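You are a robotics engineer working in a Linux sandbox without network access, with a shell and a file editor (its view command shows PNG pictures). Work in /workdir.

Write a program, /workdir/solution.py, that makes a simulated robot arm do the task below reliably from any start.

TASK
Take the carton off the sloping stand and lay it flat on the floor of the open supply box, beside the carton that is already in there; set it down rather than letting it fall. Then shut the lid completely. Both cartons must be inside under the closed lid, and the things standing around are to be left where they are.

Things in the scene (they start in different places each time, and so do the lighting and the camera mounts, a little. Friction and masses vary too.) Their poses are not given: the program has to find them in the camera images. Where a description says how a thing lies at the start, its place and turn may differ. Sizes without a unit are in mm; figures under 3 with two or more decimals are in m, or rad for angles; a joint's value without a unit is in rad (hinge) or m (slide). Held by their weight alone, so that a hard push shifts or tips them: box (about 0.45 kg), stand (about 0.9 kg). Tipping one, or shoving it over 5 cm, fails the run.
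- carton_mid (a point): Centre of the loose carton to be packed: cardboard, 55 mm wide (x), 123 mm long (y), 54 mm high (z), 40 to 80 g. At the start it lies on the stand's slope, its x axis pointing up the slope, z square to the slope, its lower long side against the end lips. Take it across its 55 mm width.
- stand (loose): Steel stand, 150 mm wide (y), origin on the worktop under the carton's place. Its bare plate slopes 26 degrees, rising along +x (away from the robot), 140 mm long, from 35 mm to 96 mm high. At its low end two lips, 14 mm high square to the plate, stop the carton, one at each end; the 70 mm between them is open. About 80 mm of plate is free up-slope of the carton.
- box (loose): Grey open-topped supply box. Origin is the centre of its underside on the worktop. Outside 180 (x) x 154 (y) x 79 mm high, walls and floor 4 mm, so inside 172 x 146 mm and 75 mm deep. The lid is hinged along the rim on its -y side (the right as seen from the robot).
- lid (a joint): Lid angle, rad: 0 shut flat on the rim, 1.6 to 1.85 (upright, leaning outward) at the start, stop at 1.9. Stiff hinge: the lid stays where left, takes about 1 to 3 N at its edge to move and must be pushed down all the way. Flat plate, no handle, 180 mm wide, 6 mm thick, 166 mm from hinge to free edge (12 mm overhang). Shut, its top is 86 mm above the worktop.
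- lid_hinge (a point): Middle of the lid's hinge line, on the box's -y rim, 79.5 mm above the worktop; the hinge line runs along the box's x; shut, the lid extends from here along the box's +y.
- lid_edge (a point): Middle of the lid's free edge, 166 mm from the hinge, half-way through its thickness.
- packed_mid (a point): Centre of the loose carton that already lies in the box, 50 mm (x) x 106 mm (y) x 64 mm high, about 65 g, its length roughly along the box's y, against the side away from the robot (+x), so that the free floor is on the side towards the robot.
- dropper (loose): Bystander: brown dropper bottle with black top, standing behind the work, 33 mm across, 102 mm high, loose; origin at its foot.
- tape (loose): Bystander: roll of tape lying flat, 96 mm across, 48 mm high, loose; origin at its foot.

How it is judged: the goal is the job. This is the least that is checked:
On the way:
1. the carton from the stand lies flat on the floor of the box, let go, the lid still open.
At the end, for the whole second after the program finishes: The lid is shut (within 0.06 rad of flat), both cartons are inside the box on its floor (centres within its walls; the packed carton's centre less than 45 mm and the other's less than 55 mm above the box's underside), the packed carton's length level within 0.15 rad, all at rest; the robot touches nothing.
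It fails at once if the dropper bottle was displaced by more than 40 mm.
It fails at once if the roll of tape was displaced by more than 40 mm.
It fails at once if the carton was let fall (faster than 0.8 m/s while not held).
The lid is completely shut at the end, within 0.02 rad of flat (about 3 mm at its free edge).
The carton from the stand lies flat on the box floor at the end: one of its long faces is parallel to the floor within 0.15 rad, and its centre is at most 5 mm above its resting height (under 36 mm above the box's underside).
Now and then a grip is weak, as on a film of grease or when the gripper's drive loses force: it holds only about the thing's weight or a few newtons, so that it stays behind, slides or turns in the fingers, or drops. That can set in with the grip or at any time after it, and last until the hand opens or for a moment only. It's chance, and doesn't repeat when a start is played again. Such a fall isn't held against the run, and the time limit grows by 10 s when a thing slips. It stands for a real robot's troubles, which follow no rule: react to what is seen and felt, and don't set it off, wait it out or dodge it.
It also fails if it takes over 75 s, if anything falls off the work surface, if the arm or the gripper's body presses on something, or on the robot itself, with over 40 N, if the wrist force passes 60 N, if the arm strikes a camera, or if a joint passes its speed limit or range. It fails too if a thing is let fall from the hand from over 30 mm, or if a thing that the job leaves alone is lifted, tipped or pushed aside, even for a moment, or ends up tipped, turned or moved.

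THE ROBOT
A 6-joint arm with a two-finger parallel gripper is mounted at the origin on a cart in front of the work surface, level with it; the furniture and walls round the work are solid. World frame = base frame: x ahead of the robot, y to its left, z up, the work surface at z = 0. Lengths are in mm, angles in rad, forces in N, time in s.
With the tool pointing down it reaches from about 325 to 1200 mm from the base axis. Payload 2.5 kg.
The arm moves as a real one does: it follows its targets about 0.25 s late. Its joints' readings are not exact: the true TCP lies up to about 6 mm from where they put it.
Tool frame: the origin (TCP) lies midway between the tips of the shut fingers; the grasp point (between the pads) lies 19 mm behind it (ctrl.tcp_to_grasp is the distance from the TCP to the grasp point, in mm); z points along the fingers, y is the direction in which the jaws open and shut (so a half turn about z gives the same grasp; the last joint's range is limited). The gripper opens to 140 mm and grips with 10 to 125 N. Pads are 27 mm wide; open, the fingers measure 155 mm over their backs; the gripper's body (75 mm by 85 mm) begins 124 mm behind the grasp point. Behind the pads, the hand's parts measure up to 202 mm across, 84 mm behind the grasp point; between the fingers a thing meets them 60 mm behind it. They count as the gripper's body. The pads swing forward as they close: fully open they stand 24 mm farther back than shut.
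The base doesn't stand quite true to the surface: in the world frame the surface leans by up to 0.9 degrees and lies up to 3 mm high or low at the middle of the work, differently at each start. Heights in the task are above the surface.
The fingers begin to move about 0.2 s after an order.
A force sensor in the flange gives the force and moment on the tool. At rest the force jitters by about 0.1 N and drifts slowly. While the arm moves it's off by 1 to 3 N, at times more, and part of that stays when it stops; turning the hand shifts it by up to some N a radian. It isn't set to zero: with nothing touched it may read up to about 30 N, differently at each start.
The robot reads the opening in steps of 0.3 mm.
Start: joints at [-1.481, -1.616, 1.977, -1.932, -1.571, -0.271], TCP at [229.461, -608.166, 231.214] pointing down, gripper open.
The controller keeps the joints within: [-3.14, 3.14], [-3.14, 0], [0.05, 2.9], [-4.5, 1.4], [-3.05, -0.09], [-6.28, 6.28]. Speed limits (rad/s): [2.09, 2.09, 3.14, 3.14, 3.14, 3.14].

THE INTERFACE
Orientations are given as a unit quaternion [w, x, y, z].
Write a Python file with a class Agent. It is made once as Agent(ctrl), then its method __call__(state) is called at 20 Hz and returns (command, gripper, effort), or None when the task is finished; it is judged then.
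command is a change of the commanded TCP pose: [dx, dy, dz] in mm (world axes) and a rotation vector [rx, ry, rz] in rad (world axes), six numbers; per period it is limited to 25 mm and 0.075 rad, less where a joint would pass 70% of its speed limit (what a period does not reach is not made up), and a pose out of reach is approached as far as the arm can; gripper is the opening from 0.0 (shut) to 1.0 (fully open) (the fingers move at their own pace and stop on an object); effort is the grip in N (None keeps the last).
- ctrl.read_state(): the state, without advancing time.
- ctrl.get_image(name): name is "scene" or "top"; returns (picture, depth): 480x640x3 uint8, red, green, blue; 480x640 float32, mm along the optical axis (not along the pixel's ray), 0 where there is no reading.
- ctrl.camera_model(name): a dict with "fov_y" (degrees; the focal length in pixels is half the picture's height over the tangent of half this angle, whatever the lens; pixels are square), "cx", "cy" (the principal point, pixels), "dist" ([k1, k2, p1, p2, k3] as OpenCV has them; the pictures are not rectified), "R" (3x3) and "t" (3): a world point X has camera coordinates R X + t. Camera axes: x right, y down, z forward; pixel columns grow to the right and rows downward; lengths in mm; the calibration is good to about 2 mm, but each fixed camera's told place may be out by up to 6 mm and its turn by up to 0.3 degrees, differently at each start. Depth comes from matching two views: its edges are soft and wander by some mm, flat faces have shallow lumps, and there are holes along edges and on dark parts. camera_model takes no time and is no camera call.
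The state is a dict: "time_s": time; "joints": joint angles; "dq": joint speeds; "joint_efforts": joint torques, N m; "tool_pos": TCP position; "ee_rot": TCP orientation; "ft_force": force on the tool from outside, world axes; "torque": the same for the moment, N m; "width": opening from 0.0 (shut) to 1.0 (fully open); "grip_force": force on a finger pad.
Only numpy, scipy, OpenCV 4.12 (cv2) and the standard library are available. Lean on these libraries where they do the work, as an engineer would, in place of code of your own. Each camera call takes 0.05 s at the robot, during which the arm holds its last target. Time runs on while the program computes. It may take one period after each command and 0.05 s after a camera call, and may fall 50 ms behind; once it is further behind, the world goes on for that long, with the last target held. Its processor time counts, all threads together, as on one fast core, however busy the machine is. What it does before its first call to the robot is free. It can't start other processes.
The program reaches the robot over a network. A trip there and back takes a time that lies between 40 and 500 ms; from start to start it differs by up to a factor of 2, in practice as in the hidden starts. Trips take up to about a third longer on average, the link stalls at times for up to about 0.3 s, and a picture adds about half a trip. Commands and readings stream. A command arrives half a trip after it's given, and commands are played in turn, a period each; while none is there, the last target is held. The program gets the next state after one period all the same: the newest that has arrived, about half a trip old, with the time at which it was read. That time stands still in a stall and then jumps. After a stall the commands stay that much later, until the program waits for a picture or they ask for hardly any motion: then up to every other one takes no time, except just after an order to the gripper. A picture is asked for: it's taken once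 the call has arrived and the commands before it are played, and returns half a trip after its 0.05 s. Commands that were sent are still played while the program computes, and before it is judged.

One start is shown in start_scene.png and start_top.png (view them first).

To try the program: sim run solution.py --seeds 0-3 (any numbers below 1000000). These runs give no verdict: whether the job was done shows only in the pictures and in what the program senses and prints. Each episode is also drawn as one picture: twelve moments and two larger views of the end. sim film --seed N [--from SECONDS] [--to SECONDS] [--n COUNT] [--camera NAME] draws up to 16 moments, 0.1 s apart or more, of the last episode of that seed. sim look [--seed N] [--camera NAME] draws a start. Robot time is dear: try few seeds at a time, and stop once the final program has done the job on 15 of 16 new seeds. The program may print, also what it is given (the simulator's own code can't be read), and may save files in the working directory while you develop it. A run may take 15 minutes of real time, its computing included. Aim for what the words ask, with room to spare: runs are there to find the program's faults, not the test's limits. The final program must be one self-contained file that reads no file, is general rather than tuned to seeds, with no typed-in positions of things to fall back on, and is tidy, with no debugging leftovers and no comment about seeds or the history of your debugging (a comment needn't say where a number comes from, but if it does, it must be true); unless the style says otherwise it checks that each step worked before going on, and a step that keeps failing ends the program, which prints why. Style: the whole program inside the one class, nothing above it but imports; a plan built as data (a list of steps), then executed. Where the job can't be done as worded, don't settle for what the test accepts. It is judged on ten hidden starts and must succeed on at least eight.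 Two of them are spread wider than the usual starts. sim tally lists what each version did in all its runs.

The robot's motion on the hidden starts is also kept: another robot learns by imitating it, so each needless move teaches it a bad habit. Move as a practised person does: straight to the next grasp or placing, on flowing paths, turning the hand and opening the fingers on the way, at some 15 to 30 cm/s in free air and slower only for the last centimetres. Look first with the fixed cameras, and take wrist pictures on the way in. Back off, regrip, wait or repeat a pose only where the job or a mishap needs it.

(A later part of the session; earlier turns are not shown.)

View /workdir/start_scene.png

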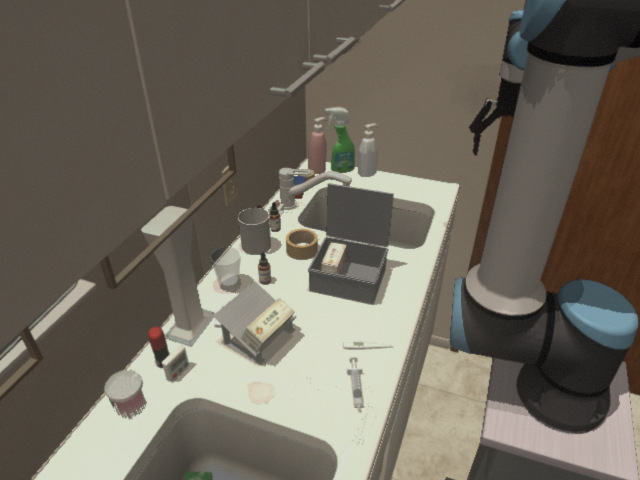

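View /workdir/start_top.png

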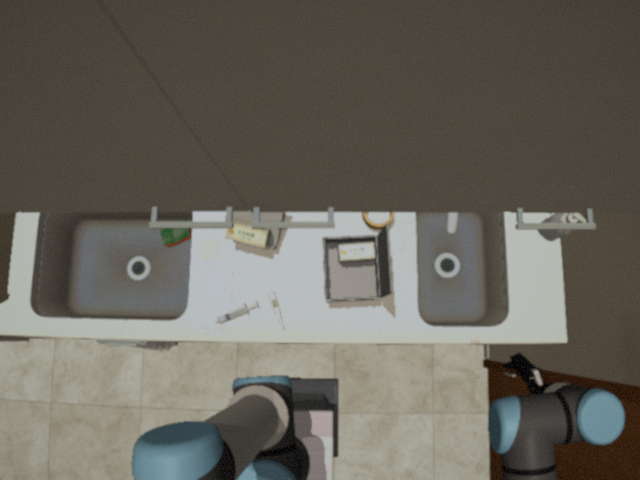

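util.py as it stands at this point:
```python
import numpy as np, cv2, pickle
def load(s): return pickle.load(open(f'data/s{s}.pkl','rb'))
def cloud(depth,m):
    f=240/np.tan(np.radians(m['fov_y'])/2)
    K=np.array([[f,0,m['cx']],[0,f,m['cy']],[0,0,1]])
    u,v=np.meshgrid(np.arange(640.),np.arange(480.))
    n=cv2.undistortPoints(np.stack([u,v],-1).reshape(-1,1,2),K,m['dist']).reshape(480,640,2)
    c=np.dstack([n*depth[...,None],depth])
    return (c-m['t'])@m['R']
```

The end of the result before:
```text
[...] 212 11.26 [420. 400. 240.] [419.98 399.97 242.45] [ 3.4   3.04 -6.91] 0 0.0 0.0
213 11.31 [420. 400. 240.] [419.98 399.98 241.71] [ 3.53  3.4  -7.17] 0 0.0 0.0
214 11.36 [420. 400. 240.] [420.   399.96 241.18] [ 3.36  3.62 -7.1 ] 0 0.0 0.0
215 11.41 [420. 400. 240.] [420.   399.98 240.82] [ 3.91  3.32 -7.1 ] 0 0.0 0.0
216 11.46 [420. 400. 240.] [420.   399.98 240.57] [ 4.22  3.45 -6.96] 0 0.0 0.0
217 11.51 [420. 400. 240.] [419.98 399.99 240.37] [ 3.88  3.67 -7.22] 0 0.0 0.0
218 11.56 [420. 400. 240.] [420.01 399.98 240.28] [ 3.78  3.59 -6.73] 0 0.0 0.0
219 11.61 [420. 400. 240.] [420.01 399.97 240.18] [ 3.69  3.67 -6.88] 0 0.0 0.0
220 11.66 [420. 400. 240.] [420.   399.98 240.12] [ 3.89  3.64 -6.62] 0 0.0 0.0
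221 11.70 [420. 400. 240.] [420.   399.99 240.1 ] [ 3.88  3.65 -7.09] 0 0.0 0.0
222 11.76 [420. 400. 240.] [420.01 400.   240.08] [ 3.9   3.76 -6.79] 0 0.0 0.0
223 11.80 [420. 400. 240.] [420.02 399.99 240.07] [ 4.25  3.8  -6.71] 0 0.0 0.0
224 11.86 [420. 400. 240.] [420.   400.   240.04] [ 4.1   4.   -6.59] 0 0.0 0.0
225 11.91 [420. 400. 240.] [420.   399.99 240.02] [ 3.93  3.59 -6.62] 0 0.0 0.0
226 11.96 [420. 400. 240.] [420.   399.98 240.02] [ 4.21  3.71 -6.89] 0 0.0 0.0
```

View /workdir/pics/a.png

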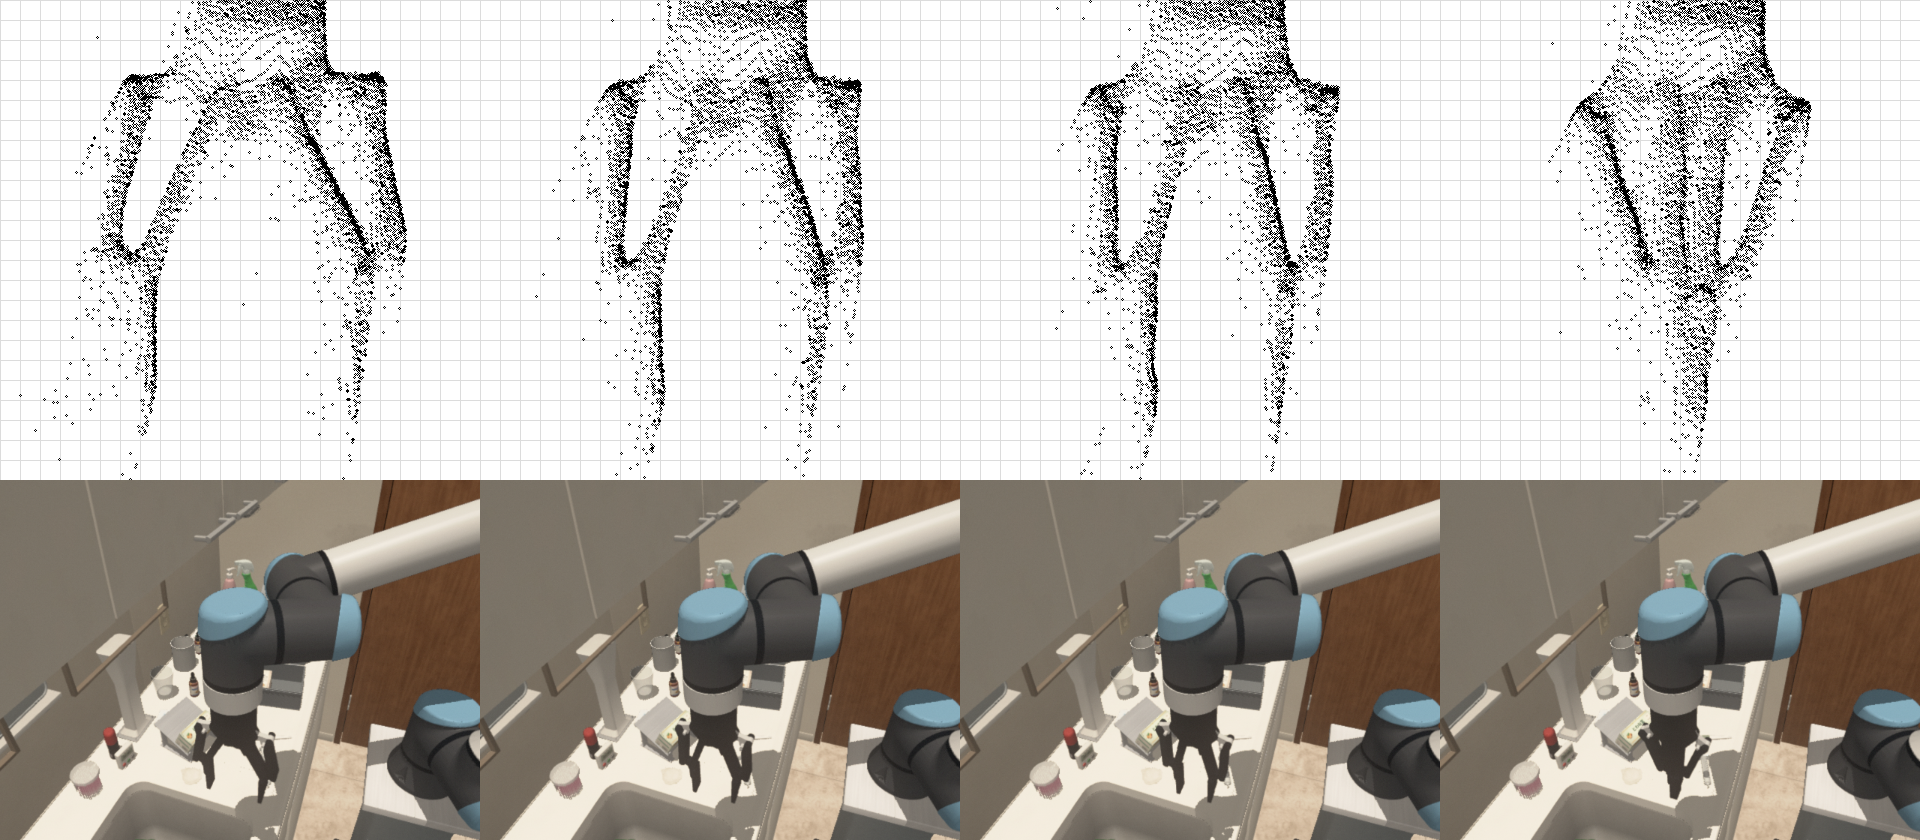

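```bash
cd /workdir; python3 - <<'E'
from util import *
log,pics,m=pickle.load(open('data/e1.pkl','rb'))
(im,D),st=pics[55];q=(cloud(D,m)-st['tool_pos'])[D>0]
for z in range(180,460,15):
    k=(q[:,2]>z)&(q[:,2]<z+15)&(abs(q[:,0])<68)&(abs(q[:,1])<80)
    if k.sum()>5: print(z,k.sum(),np.percentile(q[k,0],[2,98]).round(),np.percentile(q[k,1],[2,98]).round())
for s in range(16):
    d=load(s);D=d['scene'][1];P=cloud(D,d['scene_m']);ok=(D>0)&(cv2.morphologyEx(D,cv2.MORPH_GRADIENT,np.ones((3,3)))<30)
    Q=P[ok];Q=Q[(Q[:,2]>500)&(Q[:,2]<800)&(Q[:,0]>400)&(abs(Q[:,1])<450)]
    print(s,len(Q),np.percentile(Q[:,0],[.1,.5,2]).round(),np.percentile(Q[:,2],[0,.1,.5,2]).round())
E
```

```bash
cd /workdir; cat > solution.py <<'E'
import itertools

import cv2
import numpy as np
from scipy.interpolate import BSpline
from scipy.optimize import least_squares
from scipy.spatial import cKDTree
from scipy.spatial.transform import Rotation


class Agent:
    """Moves the carton from the sloping stand into the supply box and shuts the lid.

    Lengths are in mm and poses are 4x4 matrices in the worktop frame: the robot's
    frame, levelled so that the worktop is z = 0. A solid is a (pose, size) cuboid.
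    Steps are generators that yield one command a period and raise Fault on failure.
    """

    class Fault(Exception):
        """A step did not work; the message says why."""

    # The things.
    CARTON = np.array([55.0, 123.0, 54.0])
    PACKED = np.array([50.0, 106.0, 64.0])
    SLOPE = np.radians(26)
    RIM, FLOOR, INNER_X = 79.0, 4.0, 86.0
    HINGE = np.array([0.0, -77.0, 79.5])
    LID_LENGTH, LID_BACK = 166.0, 6.5

    # The robot.
    PERIOD = 0.05
    STROKE = 140.0
    HALF_PAD = 13.5
    WRIST = 360.0           # from the TCP back to the middle of the wrist
    WRIST_ROOM = 95.0       # the wrist's housing plus a margin
    GRIP = 20.0

    # The motion.
    FAST, SLOW, CREEP = 280.0, 110.0, 14.0
    ACCELERATION = 700.0
    LEVER = 250.0           # a turn of 1 rad counts as a path of this length
    BUMP = 14.0             # a force that stops a free move
    TRIES = 4

    def __init__(self, ctrl):
        self.ctrl = ctrl
        self.cameras = {name: self.make_camera(name) for name in ("scene", "top")}
        self.worktop = np.eye(4)
        self.opening = self.STROKE
        self.state = ctrl.read_state()
        self.target = self.hand_pose()
        # Each step: its name, its action, and the remedy that names the step to go on with.
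        self.plan = [
            ("survey", self.survey, None),
            ("grasp", self.grasp, self.recover_carton),
            ("carry", self.carry, self.recover_carton),
            ("set down", self.set_down, self.recover_carton),
            ("shut lid", self.shut_lid, self.recover_lid),
        ]
        self.commands = self.execute()

    def __call__(self, state):
        self.state = state
        return next(self.commands, None)

    def execute(self):
        names = [name for name, _, _ in self.plan]
        failures = dict.fromkeys(names, 0)
        index, failed = 0, False
        while index < len(self.plan):
            name, action, remedy = self.plan[index]
            try:
                if failed and remedy:
                    index = names.index((yield from remedy()))
                else:
                    yield from action()
                    index += 1
                failed = False
            except self.Fault as fault:
                failed = True
                failures[name] += 1
                print(f"{self.state['time_s']:.1f} s, step '{name}': {fault}")
                if failures[name] >= self.TRIES:
                    print(f"Giving up: step '{name}' failed {self.TRIES} times.")
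                    return
        print(f"{self.state['time_s']:.1f} s: the carton is packed and the lid is shut.")

    # ------------------------------------------------------------------ steps

    def survey(self):
        """Find the worktop, the box, the stand with its carton, and the overhead cabinet."""
        yield self.command(self.target)
        depths = {name: self.ctrl.get_image(name)[1] for name in self.cameras}
        self.level_cameras(depths)
        grid = self.point_grid("scene", depths["scene"])
        smooth = cv2.blur(grid, (5, 5))
        normals = np.cross(cv2.Sobel(smooth, -1, 0, 1), cv2.Sobel(smooth, -1, 1, 0))
        normals /= np.linalg.norm(normals, axis=2, keepdims=True) + 1e-9
        self.find_box(depths, grid, normals)
        self.find_stand(depths, grid, normals)
        self.find_cabinet(depths["scene"])
        views = [self.view(name, depth, sharp=True) for name, depth in depths.items()]
        points = np.vstack([points for points, _ in views])
        self.scenery = points[self.distance(points, [(self.carton, self.CARTON)]) > 10]
        self.scenery_tree = cKDTree(self.scenery, balanced_tree=False)

    def grasp(self):
        """Reach for the carton and take it across its width."""
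        goal, self.opening = self.choose_grasp()
        rise = min(120.0, (self.ceiling(goal) - goal[2, 3]) / -goal[2, 2])
        above = goal @ self.pose((0, 0, -rise))
        near = goal @ self.pose((0, 0, -0.35 * rise))
        route = [(pose, self.FAST) for pose in self.over_lid(self.target, above)]
        yield from self.move(route + [(above, self.FAST), (near, self.SLOW), (goal, 0.6 * self.SLOW)])
        yield from self.set_fingers(0.0)
        if not self.holding():
            raise self.Fault(f"the fingers closed to {self.width():.0f} mm, not on the carton")
        self.hold = np.linalg.inv(goal) @ self.carton
        self.hold[1, 3] = 0.0

    def carry(self):
        """Bring the carton over the free floor of the box and see how it sits in the hand."""
        start, place = self.target, self.place_pose()
        hover = self.raised(place, self.RIM + 16 - self.underside(place @ self.hold))
        route = [(hover, self.SLOW)]
        if np.linalg.norm((hover - start)[:2, 3]) > 20:
            height = min(hover[2, 3] + 30, self.ceiling(hover))
            rise = max(height - start[2, 3], 20) / -start[2, 2]
            route = [(start @ self.pose((0, 0, -0.6 * rise)), 1.5 * self.SLOW),
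                     (start @ self.pose((0, 0, -rise)), self.FAST),
                     (self.raised(hover, height - hover[2, 3]), self.FAST)] + route
        yield from self.move(route, carrying=True)
        yield from self.settle(1.5)
        self.see_hold()

    def set_down(self):
        """Lower the carton until the floor bears it, let go, and see that it lies flat."""
        place = self.place_pose()
        hang = self.FLOOR - self.underside(place @ self.hold)
        touch = self.raised(place, hang + 1.5)
        drop = self.target[2, 3] - touch[2, 3]
        route = [(self.raised(touch, drop - 4), self.SLOW), (self.raised(touch, 0.6 * drop), 1.5 * self.SLOW),
                 (self.raised(touch, 0.15 * drop), 0.7 * self.SLOW), (touch, 0.3 * self.SLOW)]
        unloaded = self.force()
        yield from self.move(route, limit=7.0, carrying=True)
        # A carton that hangs askew is pressed harder, so that it turns flat between the pads.
        yield from self.press(hang + 9, unloaded, 2.5 if hang < 4 else 10.0)
        yield from self.set_fingers(self.CARTON[0] + 11)
        view = self.look("scene")
        self.see_carton([view], [self.hand_pose() @ self.hold], around=self.target[:3, 3])
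        if not self.carton_is_packed():
            raise self.Fault("the carton does not lie flat on the floor of the box")

    def shut_lid(self):
        """Reach behind the lid, sweep it down with the shut fingers and press it home."""
        box, angle = self.box_pose(), self.box[3]
        lean = np.arcsin(np.clip((box[0, 3] + self.WRIST_ROOM - self.cabinet_front) / self.WRIST, 0, 0.7))
        upright = self.pointing_down(box)

        def hand(y, z, share=1.0, x=0.0):
            return box @ self.pose((x, y, z), (0, -share * lean, 0)) @ upright

        def lid_back(tilt, radius):
            return (self.pose(self.HINGE, (tilt, 0, 0)) @ (0, radius, self.LID_BACK, 1))[1:3]

        def pushing(tilt):
            # The fingertip slides a little towards the hinge, so its friction holds the box down.
            y, z = lid_back(tilt, 134 + 7 * tilt)
            y = min(y, lid_back(tilt, self.LID_LENGTH)[0])
            return hand(y - self.HALF_PAD, z + 7.5 * np.sin(lean))

        x, y, z = self.local(box, self.target[:3, 3])
        edge_y, edge_z = lid_back(angle, self.LID_LENGTH)
        route = []
        if z < self.RIM:
            route += [(self.raised(self.target, self.RIM - 10 - z), 1.5 * self.SLOW),
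                      (self.raised(self.target, self.RIM + 25 - z), self.FAST)]
        if angle > 0.9:
            behind = edge_y - self.HALF_PAD - 24
            route += [(hand(y - 10, self.RIM + 100, 0.8, x / 2), self.FAST, 0.0),
                      (hand(edge_y + 40, edge_z + 30), self.FAST),
                      (hand(behind, edge_z + 30), self.FAST),
                      (hand(behind, edge_z - 18), self.SLOW)]
        else:
            route += [(self.raised(pushing(angle), 50), self.FAST, 0.0)]
        route += [(pushing(tilt), np.interp(tilt, (0.1, 0.5, 1.2, 1.7), (70, 200, 200, 120)))
                  for tilt in np.linspace(max(angle, 0.1), 0.1, 12)]
        shut = pushing(0.0)
        yield from self.move(route + [(self.raised(shut, 5), 40.0)])
        seated = yield from self.press(17, self.force() * (1, 1, 0) + (0, 0, self.unloaded_z), 8.0)
        gap = self.hand_pose()[2, 3] - shut[2, 3]
        yield from self.move([(self.raised(self.target, 60), 0.7 * self.FAST)], limit=np.inf)
        yield from self.settle(15)
        self.see_box([self.look("scene")], lid_angles=(0.0,))
        if not seated or gap > 12 or self.box[3] > 0.05:
            raise self.Fault(f"the lid is not seated: it is seen at {self.box[3]:.2f} rad")

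    # --------------------------------------------------------------- remedies

    def recover_carton(self):
        """Carry on with a carton that is still held; otherwise back off and find it."""
        yield from self.settle(2)
        if self.holding():
            return "carry"
        if self.opening == 0 and self.width() > 10:
            yield from self.set_fingers(self.width() + 12)
        rise = (self.ceiling(self.target) - 15 - self.target[2, 3]) / -self.target[2, 2]
        if rise > 15:
            yield from self.move([(self.target @ self.pose((0, 0, -min(rise, 140))), self.FAST)], limit=25.0)
        yield from self.settle(2)
        views = [self.look(name) for name in self.cameras]
        self.see_box(views, lid_angles=(self.box[3],))
        self.see_carton(views)
        return "shut lid" if self.carton_is_packed() else "grasp"

    def recover_lid(self):
        """Back off and see where the box and its lid are now."""
        rise = np.clip(self.RIM + self.LID_LENGTH + 20 - self.target[2, 3], 0, 50)
        yield from self.move([(self.raised(self.target, rise), self.FAST)], limit=25.0)
        yield from self.settle(2)
        self.see_box([self.look(name) for name in self.cameras], lid_angles=np.arange(0, 1.9, 0.15))
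        return "shut lid"

    # --------------------------------------------------------------- planning

    def choose_grasp(self):
        """The hand pose and opening nearest to a square, central grasp that has room."""
        carton = self.carton
        if abs(carton[2, 1]) > 0.85:
            raise self.Fault("the carton stands on its end")
        solids = self.box_solids(self.box) + [self.plate]
        obstacles = np.vstack([self.scenery] + [self.surface(solid) for solid in solids])
        obstacles = obstacles[np.linalg.norm(obstacles - carton[:3, 3], axis=1) < 260]
        faces = [carton @ self.pose(turn=(0, quarter * np.pi / 2, 0)) for quarter in range(4)]
        options = [(abs(shift) / 8 + abs(pitch) * 12 + (11 - depth) / 3 + (96 - opening) / 8 + 10 * (1 - face[2, 2]),
                    face @ self.pose((0, shift, 0), (pitch, 0, 0)), depth, opening)
                   for face in faces if face[2, 2] > 0.4
                   for shift, pitch, depth, opening in itertools.product(
                       (0, -20, 20), (0, -0.3, 0.3, -0.6, 0.6), (11, -4), (96, 78, 66))]
        best = (-np.inf, -np.inf, None, None)
        for cost, frame, depth, opening in sorted(options, key=lambda option: option[0]):
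            if 8 - cost / 2 < best[0]:
                break
            # Aiming a little up the slope lets the lower finger meet the carton first.
            uphill = 8 * frame[2, 0] * (opening > 90)
            goal = frame @ self.pose((uphill, 0, -depth)) @ self.pointing_down(frame)
            if goal[2, 2] > -0.7 or goal[2, 3] < 10:
                continue
            room = self.distance(obstacles, self.hand_solids(goal, opening)).min()
            if min(room, 8) - cost / 2 > best[0]:
                best = (min(room, 8) - cost / 2, room, goal, opening)
        if best[1] < -5:
            raise self.Fault("there is no room for the fingers beside the carton")
        return best[2:]

    def place_pose(self):
        """The hand pose that puts the held carton in the middle of the box's free floor."""
        box = self.box_pose()
        packed_side = self.local(box, self.corners(self.box_solids(self.box)[-1]))[:, 0].min()
        spot = box @ self.pose(((packed_side - self.INNER_X) / 2, 0, self.FLOOR + self.CARTON[2] / 2))
        down = self.pointing_down(box)
        # The hand leans to level a carton that has turned, but hardly towards the lid.
        length = down[:3, :3] @ self.hold[:3, 1]
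        tilt = np.arctan(length[2] / length[1])
        pitch = np.clip(-tilt, -0.45, self.box[3] - 1.55) if abs(tilt) > 0.07 else 0.0
        return spot @ self.pose(turn=(pitch, 0, 0)) @ down @ self.pose(-self.hold[:3, 3])

    def over_lid(self, start, goal):
        """Route poses that lift the hand over the open lid, if that stands in the way."""
        box = self.box_pose()
        _, edge_y, edge_z, _ = self.pose(self.HINGE, (self.box[3], 0, 0)) @ (0, self.LID_LENGTH, 0, 1)
        a, b = self.local(box, start[:3, 3]), self.local(box, goal[:3, 3])
        if (a[1] - edge_y) * (b[1] - edge_y) > 0:
            return []
        crossing, margin = (edge_y - a[1]) / (b[1] - a[1]), 100 / abs(b[1] - a[1])
        shares = np.clip((crossing - margin, crossing + margin), 0.05, 0.95)
        if min(abs(a[0] + share * (b[0] - a[0])) for share in shares) > 190:
            return []
        turn = Rotation.from_matrix(goal[:3, :3] @ start[:3, :3].T).as_rotvec()
        poses = [self.moved(start, share * np.r_[(goal - start)[:3, 3], turn]) for share in shares]
        return [self.raised(pose, edge_z + 40 - pose[2, 3]) for pose in poses]

    def pointing_down(self, frame):
        """The turn from a frame to a hand pointing down its z with the jaws along its x.

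        Of the two such turns, this is the one nearer to the hand's present one.
        """
        side = np.copysign(1.0, frame[:3, 0] @ self.target[:3, 1])
        return np.array([[0, side, 0, 0], [side, 0, 0, 0], [0, 0, -1, 0], [0, 0, 0, 1]])

    def ceiling(self, hand):
        """The TCP height up to which the wrist stays below the cabinet."""
        return self.cabinet_bottom - self.WRIST_ROOM + self.WRIST * hand[2, 2]

    def underside(self, carton):
        return self.corners((carton, self.CARTON))[:, 2].min()

    def carton_is_packed(self):
        x, y, z = self.local(self.box_pose(), self.carton[:3, 3])
        flat = abs(self.carton[2, 1]) < 0.12 and abs(self.carton[2, [0, 2]]).min() < 0.2
        return flat and abs(x) < 65 and abs(y) < 55 and z < self.FLOOR + self.CARTON[2] / 2 + 6

    # ----------------------------------------------------------------- motion

    def command(self, target):
        """The command that takes the commanded pose to the target."""
        turn = Rotation.from_matrix(target[:3, :3] @ self.target[:3, :3].T).as_rotvec()
        change = np.array([(target - self.target)[:3, 3], turn]) @ self.worktop[:3, :3].T
        self.target = target
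        return change.ravel(), self.opening / self.STROKE, self.GRIP

    def move(self, route, limit=BUMP, carrying=False):
        """Follow a spline drawn by (pose, speed[, opening]) points; stop on a bump or a loss."""
        start, unloaded = self.target, self.force()
        self.unloaded_z = unloaded[2]
        for change, progress in self.trajectory(route):
            for point in route[:int(progress + 0.5)]:
                self.opening = point[2] if len(point) > 2 else self.opening
            push = np.linalg.norm(self.force() - unloaded)
            if push > limit:
                yield from self.stop()
                raise self.Fault(f"the hand met something ({push:.0f} N)")
            if carrying and not self.holding():
                raise self.Fault("the carton slipped out of the fingers")
            yield self.command(self.moved(start, change))

    def trajectory(self, route):
        """For each period, the change from the present target and the progress in route points."""
        back = self.target[:3, :3].T
        points = [np.r_[np.zeros(6), route[0][1], 0]]
        for number, (pose, speed, *_) in enumerate(route, 1):
            turn = Rotation.from_matrix(pose[:3, :3] @ back).as_rotvec()
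            points.append(np.r_[(pose - self.target)[:3, 3], self.LEVER * turn, speed, number])
        degree = min(2, len(route))
        knots = np.r_[[0] * degree, np.linspace(0, 1, len(points) - degree + 1), [1] * degree]
        curve = BSpline(knots, points, degree)(np.linspace(0, 1, 40 * len(points)))
        steps = np.diff(curve[:, :6], axis=0)
        lengths = np.linalg.norm(steps, axis=1) + 1e-6
        along = np.r_[0, np.cumsum(lengths)]
        bend = np.linalg.norm(np.diff(steps / lengths[:, None], axis=0), axis=1) / lengths[1:]
        squared = np.r_[0, np.minimum(curve[1:-1, 6] ** 2, 1.5 * self.ACCELERATION / (bend + 1e-9)), 0]
        ramp = 2 * self.ACCELERATION * along
        squared = np.minimum(np.minimum.accumulate(squared - ramp) + ramp,
                             np.minimum.accumulate((squared + ramp)[::-1])[::-1] - ramp)
        speeds = np.sqrt(np.maximum(squared, 1e-4))
        times = np.r_[0, np.cumsum(2 * lengths / (speeds[1:] + speeds[:-1]))]
        ticks = np.linspace(0, times[-1], int(times[-1] / self.PERIOD) + 2)[1:]
        samples = np.column_stack([np.interp(ticks, times, column) for column in curve.T])
        return [(np.r_[row[:3], row[3:6] / self.LEVER], row[7]) for row in samples]

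    def press(self, reach, unloaded, force):
        """Creep down by at most `reach` until the force is felt; returns whether it was."""
        bottom = self.target[2, 3] - reach
        for _ in range(int(3 * reach / self.CREEP / self.PERIOD) + 20):
            height = self.hand_pose()[2, 3]
            if (self.force() - unloaded)[2] > force:
                yield self.command(self.raised(self.target, np.clip(height - self.target[2, 3], 0, 20)))
                return True
            if height < bottom + 1:
                break
            # The target never runs far ahead of the arm, however late the readings come.
            lowest = max(bottom, height - 5)
            step = np.clip(self.target[2, 3] - lowest, 0, self.CREEP * self.PERIOD)
            yield self.command(self.raised(self.target, -step))
        return False

    def stop(self):
        """Take the target back to where the arm was last read."""
        start, here = self.target, self.hand_pose()
        turn = Rotation.from_matrix(here[:3, :3] @ start[:3, :3].T).as_rotvec()
        change = np.r_[(here - start)[:3, 3], turn]
        count = int(np.linalg.norm(np.r_[change[:3], self.LEVER * turn]) / 16) + 1
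        for done in range(1, count + 1):
            yield self.command(self.moved(start, change * done / count))

    def settle(self, tolerance):
        """Wait for the lagging arm to come this near to its target."""
        for _ in range(30):
            if np.linalg.norm((self.hand_pose() - self.target)[:3, 3]) < tolerance:
                return
            yield self.command(self.target)
        self.target = self.hand_pose()

    def set_fingers(self, opening):
        """Order an opening and wait until the fingers have reached it or grip something."""
        self.opening = opening
        for _ in range(30):
            yield self.command(self.target)
            gripping = opening == 0 and self.state["grip_force"] > 0.6 * self.GRIP
            if gripping or abs(self.width() - opening) < 3:
                return

    def hand_pose(self):
        hand = self.pose(self.state["tool_pos"])
        hand[:3, :3] = Rotation.from_quat(np.roll(self.state["ee_rot"], -1)).as_matrix()
        return np.linalg.inv(self.worktop) @ hand

    def force(self):
        return np.array(self.state["ft_force"])

    def width(self):
        return self.state["width"] * self.STROKE

    def holding(self):
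        return self.opening == 0 and abs(self.width() - self.CARTON[0]) < 7

    # ------------------------------------------------------------- perception

    def make_camera(self, name):
        model = self.ctrl.camera_model(name)
        focal = 240 / np.tan(np.radians(model["fov_y"]) / 2)
        matrix = np.array([[focal, 0, model["cx"]], [0, focal, model["cy"]], [0, 0, 1]])
        pixels = np.dstack(np.meshgrid(np.arange(640.0), np.arange(480.0))).reshape(-1, 1, 2)
        rays = cv2.undistortPoints(pixels, matrix, np.array(model["dist"], float)).reshape(480, 640, 2)
        told = self.pose(model["t"])
        told[:3, :3] = model["R"]
        told = np.linalg.inv(told)
        return {"rays": np.dstack([rays, np.ones((480, 640))]).astype(np.float32), "told": told, "pose": told}

    def point_grid(self, name, depth):
        """A point for each pixel; one without a reading lies at the camera."""
        camera = self.cameras[name]
        return cv2.transform(camera["rays"] * depth[..., None], camera["pose"][:3])

    @staticmethod
    def in_reach(grid, low, high):
        """Which points lie in front of the robot, between two heights."""
        return cv2.inRange(grid, (300, -550, low), (900, 550, high)) > 0

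    def view(self, name, depth, sharp, low=10, high=270):
        """The points above the worktop and the camera's place; `sharp` leaves out smeared edges."""
        grid = self.point_grid(name, depth)
        keep = self.in_reach(grid, low, high)
        if sharp:
            keep &= cv2.morphologyEx(depth, cv2.MORPH_GRADIENT, np.ones((3, 3), np.uint8)) < 35
        return grid[keep].astype(float), self.cameras[name]["pose"][:3, 3]

    def look(self, name):
        """A fresh view, without the hand."""
        depth = self.ctrl.get_image(name)[1]
        self.state = self.ctrl.read_state()
        points, eye = self.view(name, depth, sharp=True)
        return points[self.distance(points, self.hand_solids(self.hand_pose(), self.width())) > 11], eye

    def level_cameras(self, depths):
        """Correct each camera by the worktop it sees, and place the worktop by both."""
        hand = self.worktop @ self.target
        planes = []
        for name, camera in self.cameras.items():
            camera["pose"] = camera["told"]
            points = self.view(name, depths[name], False, -25, 25)[0][::7]
            if len(points) < 500:
                raise self.Fault(f"the {name} camera does not see the worktop")
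            terms = np.c_[points[:, :2] - (600, 0), np.ones(len(points))]
            near = np.ones(len(points), bool)
            for tolerance in (10, 6, 5, 5):
                plane = np.linalg.lstsq(terms[near], points[near, 2], rcond=None)[0]
                near = abs(points[:, 2] - terms @ plane) < tolerance
            planes.append(plane)
            camera["pose"] = np.linalg.inv(self.plane_pose(plane)) @ camera["told"]
        # The worktop's height strays less than the cameras' do, so their reading counts only in part.
        self.worktop = self.plane_pose(np.mean(planes, axis=0) * (1, 1, 0.3))
        self.target = np.linalg.inv(self.worktop) @ hand

    def plane_pose(self, plane):
        return self.pose((600, 0, plane[2]), (plane[1], -plane[0], 0)) @ self.pose((-600, 0, 0))

    def find_box(self, depths, grid, normals):
        """Find the box by its upright lid, and bring both cameras to agree on its place."""
        scales = (1, 1, 0.01, 0.01, 1, 1, 0.02)
        scene, top = (self.view(name, depths[name], sharp=False) for name in ("scene", "top"))
        for patch in self.patches(self.in_reach(grid, 110, 260) & (normals[..., 1] > 0.6), 300):
            points = grid[patch].astype(float)
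            middle = points.mean(axis=0)
            normal = np.linalg.svd(points - middle, full_matrices=False)[2][2]
            normal *= np.sign(normal[1])
            lid = self.pose(middle, (0, 0, np.arctan2(-normal[0], normal[1])))
            if 130 < np.ptp(self.local(lid, points)[:, 0]) < 215 and middle[2] > 150:
                break
        else:
            raise self.Fault("the open lid is not seen")
        angle = np.pi / 2 + np.arcsin(normal[2])
        x, y, _, _ = lid @ (0, -self.HINGE[1] - (middle[2] - self.HINGE[2]) / np.tan(angle), 0, 1)
        guess = (x, y, np.arctan2(lid[1, 0], lid[0, 0]), angle, self.INNER_X - 32, 0, 0)
        by_scene = self.fit([scene], self.box_solids, guess, scales)
        by_top = self.fit([top], self.box_solids, by_scene, scales, gates=(25, 15, 10))
        apart = (by_top - by_scene)[:2]
        if np.linalg.norm(apart) > 30:
            raise self.Fault("the cameras disagree about the box")
        for name, share in (("scene", 0.5), ("top", -0.5)):
            self.cameras[name]["pose"] = self.pose((*share * apart, 0)) @ self.cameras[name]["pose"]
        self.box = (by_scene + by_top) / 2
        self.box[2:4] += 0.25 * (by_scene - by_top)[2:4]

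    def find_stand(self, depths, grid, normals):
        """Find the stand by its slope, and the carton as what rises above the plate."""
        sloping = (abs(normals[..., 2] - np.cos(self.SLOPE)) < 0.07) & (normals[..., 0] < -0.15)
        patches = self.patches(self.in_reach(grid, 40, 125) & sloping, 100)
        if not patches:
            raise self.Fault("the stand is not seen")
        normal = normals[patches[0]].mean(axis=0)
        yaw = np.arctan2(-normal[1], -normal[0])
        slope = self.pose(grid[patches[0]].mean(axis=0), (0, 0, yaw)) @ self.pose(turn=(0, -self.SLOPE, 0))
        views = [self.view(name, depth, sharp=True) for name, depth in depths.items()]
        points = views[0][0]
        near = self.local(slope, points)
        inside = (abs(near[:, 0] + 40) < 75) & (abs(near[:, 1]) < 95) & (near[:, 2] > -15)
        top = inside & (near[:, 2] > np.percentile(near[inside, 2], 97) - 10)
        x, y, z = np.median(points[top], axis=0) - slope[:3, 2] * self.CARTON[2] / 2

        def solids(v):
            carton = self.pose(v[:3], (0, 0, v[3])) @ self.pose(turn=(0, -self.SLOPE, 0))
            return [(carton, self.CARTON), (carton @ self.pose((v[4], v[5], -29)), (140, 150, 4))]

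        (self.carton, _), self.plate = solids(self.fit(views, solids, (x, y, z, yaw, 38, 0), (1, 1, 1, 0.01, 1, 1)))
        if self.support(views, [(self.carton, self.CARTON)]) < 300:
            raise self.Fault("the carton is not seen on the stand")

    def find_cabinet(self, depth):
        """How far forward and how low the wall cabinet hangs over the work."""
        points = self.view("scene", depth, True, 520, 800)[0]
        points = points[(points[:, 0] > 400) & (abs(points[:, 1]) < 450)]
        if len(points) < 200:
            self.cabinet_front = self.cabinet_bottom = np.inf
        else:
            self.cabinet_front, _, self.cabinet_bottom = np.percentile(points, 0.2, axis=0)

    def see_box(self, views, lid_angles):
        """Refit the box and its lid, from the likeliest of the given lid angles."""
        guesses = [np.r_[self.box[:3], angle] for angle in lid_angles]

        def solids(v):
            return self.box_solids(np.r_[v, self.box[4:]])[:-1]

        guess = max(guesses, key=lambda v: self.support(views, solids(v)[-1:], 12))
        self.box[:4] = self.fit(views, solids, guess, (1, 1, 0.01, 0.01))

    def see_hold(self):
        """Measure the carton in the hand: it may have slid, or turned between the pads."""
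        view = self.look("scene")
        hand = self.hand_pose()
        pads = hand @ self.pose((0, 0, -self.ctrl.tcp_to_grasp))
        guesses = [pads @ self.pose((0, 0, slide), (0, turn, 0)) @ np.linalg.inv(pads) @ hand @ self.hold
                   for slide, turn in itertools.product((0, 20), (0, -0.5, 0.5, -1, 1))]
        self.see_carton([view], guesses, around=hand[:3, 3], axes=hand[:3, 1:2])
        self.hold = np.linalg.inv(hand) @ self.carton

    def see_carton(self, views, guesses=None, around=None, axes=np.eye(3)):
        """Fit the carton to the points that nothing else explains, turning it about the given axes."""
        loose = []
        for points, eye in views:
            if around is not None:
                points = points[np.linalg.norm(points - around, axis=1) < 115]
            points = points[self.distance(points, self.box_solids(self.box) + [self.plate]) > 7]
            loose.append((points[self.scenery_tree.query(points, distance_upper_bound=7)[0] > 7], eye))
        points = np.vstack([points for points, _ in loose])
        if len(points) < 100:
            raise self.Fault("the carton is not seen")
        if guesses is None:
            crowd = cKDTree(points).query_ball_point(points[::10], 60, return_length=True)
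            points = points[np.linalg.norm(points - points[::10][crowd.argmax()], axis=1) < 95]
            guesses = self.carton_guesses(points)
        best = 0
        for guess in guesses:
            def solids(v):
                return [(self.moved(guess, np.r_[v[:3], axes @ v[3:]]), self.CARTON)]

            scales = [1, 1, 1] + [0.02] * axes.shape[1]
            fitted = solids(self.fit(loose, solids, np.zeros(len(scales)), scales, gates=(30, 12)))
            support = self.support(loose, fitted)
            if support > best:
                best, self.carton = support, fitted[0][0]
            if best > 0.9 * len(points):
                break
        if best < max(80, 0.5 * len(points)):
            raise self.Fault("the carton is not recognised")

    def carton_guesses(self, points):
        """Poses along the points' main directions, in several rolls."""
        middle = points.mean(axis=0)
        guesses = []
        for length in np.linalg.svd(points - middle, full_matrices=False)[2][:2]:
            across = np.cross(length, (0, 0, 1))
            across /= np.linalg.norm(across)
            frame = self.pose(middle - (0, 8, 18))
            frame[:3, :3] = np.column_stack([across, length, np.cross(across, length)])
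            guesses += [frame @ self.pose(turn=(0, roll, 0)) for roll in (0, -0.5, 0.5)]
        return guesses

    def fit(self, views, solids, guess, scales, gates=(22, 10)):
        """The parameters with which solids(parameters) best matches the views."""
        values = np.array(guess, float)
        for gate in gates:
            near = []
            for points, eye in views:
                points = points[np.linalg.norm(points - solids(values)[0][0][:3, 3], axis=1) < 330]
                points = points[abs(self.face_gap(points, eye, solids(values))) < gate]
                near.append((points[::len(points) // 900 + 1], eye))
            if sum(len(points) for points, _ in near) < 30:
                break
            values = least_squares(
                lambda v: np.concatenate([self.face_gap(points, eye, solids(v)) for points, eye in near]),
                values, x_scale=scales, loss="soft_l1", f_scale=2.5, max_nfev=12, ftol=1e-3).x
        return values

    def support(self, views, solids, tolerance=5):
        """How many points lie on the solids."""
        return sum(np.count_nonzero(abs(self.face_gap(points, eye, solids)) < tolerance) for points, eye in views)

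    @staticmethod
    def patches(mask, least):
        """The mask's connected patches, largest first."""
        _, labels, stats, _ = cv2.connectedComponentsWithStats(mask.astype(np.uint8), connectivity=4)
        areas = stats[:, cv2.CC_STAT_AREA]
        return [labels == label for label in np.argsort(-areas) if label and areas[label] > least]

    # --------------------------------------------------------------- geometry

    def box_pose(self):
        return self.pose((*self.box[:2], 0), (0, 0, self.box[2]))

    def box_solids(self, values):
        """Four walls, the lid and the packed carton, from the box's place, turn, lid angle and contents."""
        x, y, yaw, angle, packed_x, packed_y, packed_yaw = values
        box = self.pose((x, y, 0), (0, 0, yaw))
        walls = [(box @ self.pose((0, side * 75, self.RIM / 2)), (180, 4, self.RIM)) for side in (1, -1)]
        walls += [(box @ self.pose((side * 88, 0, self.RIM / 2)), (4, 154, self.RIM)) for side in (1, -1)]
        lid = box @ self.pose(self.HINGE, (angle, 0, 0)) @ self.pose((0, self.LID_LENGTH / 2, self.LID_BACK - 3))
        packed = box @ self.pose((packed_x, packed_y, self.FLOOR + self.PACKED[2] / 2), (0, 0, packed_yaw))
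        return walls + [(lid, (180, self.LID_LENGTH, 6)), (packed, self.PACKED)]

    def hand_solids(self, hand, opening):
        """The two fingers, their linkage and the gripper's body."""
        solids = [(hand @ self.pose((0, side * (opening / 2 + 5.5), -39)), (27, 11, 72)) for side in (1, -1)]
        return solids + [(hand @ self.pose((0, 0, -130)), (38, max(opening + 64, 125), 110)),
                         (hand @ self.pose((0, 0, -220)), (85, 85, 155))]

    def face_gap(self, points, eye, solids):
        """Each point's signed distance from the nearest face that is turned to the camera."""
        best = np.full(len(points), 1e6)
        for pose, size in solids:
            half, inside, seen_from = np.divide(size, 2), self.local(pose, points).T, self.local(pose, eye)
            beyond = np.maximum(abs(inside) - half[:, None], 0) ** 2
            for axis in np.flatnonzero(abs(seen_from) > half):
                height = inside[axis] * np.sign(seen_from[axis]) - half[axis]
                gap = np.copysign(np.sqrt(height ** 2 + beyond[axis - 1] + beyond[axis - 2]), height)
                best = np.where(abs(gap) < abs(best), gap, best)
        return best

    def distance(self, points, solids):
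        """Each point's distance from the nearest solid, negative inside it."""
        best = np.full(len(points), 1e6)
        for pose, size in solids:
            beyond = np.ascontiguousarray((abs(self.local(pose, points)) - np.divide(size, 2)).T)
            outside = np.linalg.norm(np.maximum(beyond, 0), axis=0)
            best = np.minimum(best, outside + np.minimum(beyond.max(axis=0), 0))
        return best

    @staticmethod
    def surface(solid, spacing=8):
        """A lattice of points that fills a solid."""
        pose, size = solid
        axes = [np.linspace(-side / 2, side / 2, int(side / spacing) + 2) for side in size]
        return np.stack(np.meshgrid(*axes), axis=-1).reshape(-1, 3) @ pose[:3, :3].T + pose[:3, 3]

    def corners(self, solid):
        return self.surface(solid, np.inf)

    @staticmethod
    def pose(position=(0, 0, 0), turn=(0, 0, 0)):
        pose = np.eye(4)
        pose[:3, :3] = cv2.Rodrigues(np.array(turn, float))[0]
        pose[:3, 3] = position
        return pose

    def moved(self, pose, change):
        """The pose shifted by change[:3] and turned in place by change[3:], in worktop axes."""
        result = self.pose(pose[:3, 3] + change[:3], change[3:])
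        result[:3, :3] = result[:3, :3] @ pose[:3, :3]
        return result

    def raised(self, pose, height):
        return self.pose((0, 0, height)) @ pose

    @staticmethod
    def local(pose, points):
        return (points - pose[:3, 3]) @ pose[:3, :3]
E
cat > off.py <<'E'
import sys,time,numpy as np
from util import *
from solution import Agent
np.set_printoptions(linewidth=200,precision=2,suppress=True)
class C:
    tcp_to_grasp=18.8
    def __init__(s,d,suf): s.d=d;s.suf=suf
    def camera_model(s,n): return s.d[n+'_m']
    def get_image(s,n): return s.d[n+s.suf]
    def read_state(s): return s.d['st']
if __name__=='__main__':
  for s in range(16):
    for suf in('','2'):
        a=Agent(C(load(s),suf));t=time.process_time();list(a.survey());t1=time.process_time();g,o=a.choose_grasp();t2=time.process_time()
        print(s,a.box,a.carton[:3,3],'%.2f'%np.arctan2(-a.carton[0,1],a.carton[1,1]),'cab %.0f %.0f'%(a.cabinet_front,a.cabinet_bottom),a.local(a.carton,g[:3,3]),o,'%.2f %.2f'%(t1-t,t2-t1))
E
OMP_NUM_THREADS=1 python3 off.py
```

```text
180 301 [-48.  34.] [-13.  25.]
195 239 [-43.  24.] [-34.  35.]
210 534 [-42.  21.] [-6. 37.]
225 565 [-42.  19.] [-5. 37.]
240 338 [-46.  26.] [-7. 39.]
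255 603 [-50.  31.] [-1. 44.]
270 783 [-50.  25.] [ 5. 43.]
285 821 [-49.  26.] [ 2. 44.]
300 822 [-51.  27.] [ 2. 43.]
315 925 [-50.  26.] [ 6. 44.]
330 944 [-63.  29.] [ 7. 43.]
345 1041 [-66.  25.] [16. 42.]
360 1246 [-66.  24.] [17. 42.]
375 1426 [-67.  27.] [10. 43.]
390 1710 [-67.  28.] [-63.  43.]
405 3705 [-64.  25.] [-38.  40.]
420 230 [-49. -21.] [-32.   5.]
0 25588 [547. 549. 579.] [630. 634. 636. 640.]
1 22631 [563. 565. 590.] [624. 625. 627. 630.]
2 26435 [547. 549. 578.] [622. 625. 629. 632.]
3 24263 [543. 545. 571.] [626. 629. 631. 635.]
4 22266 [558. 560. 586.] [631. 634. 636. 640.]
5 23434 [556. 559. 587.] [632. 635. 637. 641.]
6 21911 [563. 565. 590.] [635. 638. 639. 643.]
7 26956 [543. 545. 575.] [626. 630. 634. 637.]
8 24844 [559. 561. 591.] [628. 630. 632. 637.]
9 23925 [553. 555. 581.] [623. 627. 629. 633.]
10 22981 [556. 557. 584.] [631. 635. 637. 641.]
11 23072 [546. 548. 574.] [620. 624. 626. 630.]
12 23809 [542. 544. 570.] [624. 627. 629. 633.]
13 23568 [551. 553. 577.] [631. 634. 636. 640.]
14 23791 [547. 548. 574.] [624. 626. 627. 631.]
15 25854 [543. 546. 576.] [618. 624. 629. 633.]
```

```text
0 [ 481.43 -212.17    0.12    1.64   49.5    11.54    0.01] [643.42 116.62  72.26] -0.28 cab 551 632 [  3.51   0.   -11.  ] 96 0.17 0.00
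0 [ 481.83 -212.23    0.12    1.64   45.72    8.64    0.05] [643.04 116.38  72.13] -0.26 cab 550 631 [  3.51   0.   -11.  ] 96 0.19 0.00
1 [ 584.12 -224.36   -0.04    1.72   52.79   -8.26   -0.01] [591.17  35.83  72.61] 0.15 cab 552 630 [  3.51  -0.   -11.  ] 96 0.16 0.00
1 [ 584.43 -224.87   -0.05    1.72   53.61  -10.69   -0.01] [591.73  35.06  72.23] 0.15 cab 552 631 [  3.51  -0.   -11.  ] 96 0.16 0.00
2 [ 496.62 -216.72   -0.23    1.76   47.52   -8.11    0.01] [627.59 149.65  71.81] -0.07 cab 555 630 [  3.51   0.   -11.  ] 96 0.18 0.00
2 [ 496.4  -216.83   -0.22    1.76   47.58   -2.69   -0.01] [627.46 150.2   72.02] -0.06 cab 554 630 [  3.51   0.   -11.  ] 96 0.17 0.00
3 [ 526.41 -149.86   -0.17    1.84   52.2    -2.55    0.05] [621.96  23.66  72.22] -0.13 cab 555 629 [  3.51  -0.   -11.  ] 96 0.18 0.00
3 [ 526.52 -149.46   -0.17    1.84   53.04   -4.05    0.05] [621.45  23.13  71.88] -0.14 cab 555 629 [  3.51  -0.   -11.  ] 96 0.16 0.00
4 [ 619.14 -236.68   -0.17    1.7    53.64   -5.93    0.1 ] [556.47  94.7   72.56] -0.18 cab 548 631 [  3.51   0.   -11.  ] 96 0.15 0.00
4 [ 619.95 -236.95   -0.17    1.7    52.5    -4.89    0.11] [556.68  94.15  72.73] -0.19 cab 549 631 [  3.51  -0.   -11.  ] 96 0.14 0.00
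5 [ 558.28 -254.45   -0.23    1.81   49.24   -2.72    0.05] [622.84 127.09  72.02] -0.22 cab 553 629 [  3.51   0.   -11.  ] 96 0.15 0.00
5 [ 558.87 -254.4    -0.23    1.81   49.24   -3.73    0.06] [622.72 127.72  71.69] -0.23 cab 553 630 [  3.51  -0.   -11.  ] 96 0.15 0.00
6 [ 524.08 -139.65   -0.08    1.8    56.12  -21.04    0.04] [587.96  83.72  72.73] -0.11 cab 556 629 [  3.51   0.   -11.  ] 96 0.17 0.00
6 [ 524.53 -139.08   -0.08    1.8    56.25  -21.41    0.06] [587.65  84.67  72.52] -0.12 cab 556 629 [  3.51  -0.   -11.  ] 96 0.16 0.00
7 [ 578.4  -294.63    0.16    1.74   48.42   -7.77   -0.04] [608.27 140.63  71.94] -0.26 cab 551 631 [  3.51   0.   -11.  ] 96 0.17 0.00
7 [ 578.02 -294.23    0.17    1.74   47.58  -12.64   -0.06] [608.75 140.04  72.51] -0.26 cab 551 631 [  3.51  -0.   -11.  ] 96 0.16 0.00
8 [ 502.92 -268.24   -0.07    1.7    50.33  -12.58    0.08] [579.65 171.01  72.56] 0.14 cab 556 632 [  3.51   0.   -11.  ] 96 0.16 0.00
8 [ 503.33 -268.39   -0.07    1.7    50.25  -17.2     0.08] [579.14 172.5   72.05] 0.14 cab 554 632 [  3.51  -0.   -11.  ] 96 0.15 0.00
9 [ 476.6  -190.37   -0.15    1.8    49.47  -13.22   -0.02] [631.23 155.02  72.22] 0.00 cab 554 630 [  3.51  -0.   -11.  ] 96 0.17 0.00
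9 [ 476.58 -190.38   -0.16    1.79   49.7   -12.52    0.03] [630.45 154.31  71.62] -0.00 cab 554 629 [  3.51   0.   -11.  ] 96 0.17 0.00
10 [ 482.62 -238.97    0.18    1.83   50.35    3.19    0.03] [549.12 -11.25  72.6 ] -0.43 cab 553 630 [  3.51  -0.   -11.  ] 96 0.15 0.00
10 [ 482.11 -238.97    0.17    1.82   50.34    1.61    0.08] [549.17 -12.14  73.26] -0.42 cab 554 630 [  3.51  -0.   -11.  ] 96 0.16 0.00
11 [ 475.96 -297.1    -0.18    1.81   53.28    5.16   -0.01] [562.88 140.02  73.48] -0.34 cab 547 631 [  3.51   0.   -11.  ] 96 0.17 0.00
11 [ 475.73 -297.1    -0.18    1.8    54.01    2.4    -0.  ] [563.3  139.32  73.12] -0.32 cab 545 630 [  3.51   0.   -11.  ] 96 0.16 0.00
12 [ 560.37 -224.78   -0.2     1.72   54.43  -15.37    0.  ] [653.71  86.73  72.35] -0.20 cab 551 631 [  3.51   0.   -11.  ] 96 0.16 0.00
12 [ 561.07 -225.16   -0.2     1.71   53.3   -17.91    0.05] [654.06  86.44  73.23] -0.17 cab 552 631 [  3.51   0.   -11.  ] 96 0.16 0.00
13 [ 524.11 -214.72   -0.26    1.7    56.21  -17.65    0.03] [632.74 195.07  71.62] -0.04 cab 552 631 [  3.51  -0.   -11.  ] 96 0.16 0.00
13 [ 523.61 -214.86   -0.26    1.7    56.66  -16.43    0.01] [631.52 194.43  71.45] -0.03 cab 553 631 [  3.51   0.   -11.  ] 96 0.17 0.00
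14 [ 597.71 -178.68    0.11    1.74   44.69    9.9     0.07] [579.91 140.38  71.97] 0.21 cab 551 631 [  3.51  -0.   -11.  ] 96 0.16 0.00
14 [ 598.88 -179.04    0.1     1.73   45.98    7.64    0.02] [579.5 140.6  71.9] 0.21 cab 551 631 [  3.51   0.   -11.  ] 96 0.18 0.00
15 [ 464.85 -285.61   -0.07    1.81   56.09   -0.98   -0.02] [660.82 206.88  73.81] -0.05 cab 548 629 [  3.51  -0.   -11.  ] 96 0.17 0.00
15 [ 464.8  -285.25   -0.07    1.81   56.48    1.03   -0.03] [663.66 205.31  75.05] -0.04 cab 547 629 [  3.51  -0.   -11.  ] 96 0.16 0.00
```

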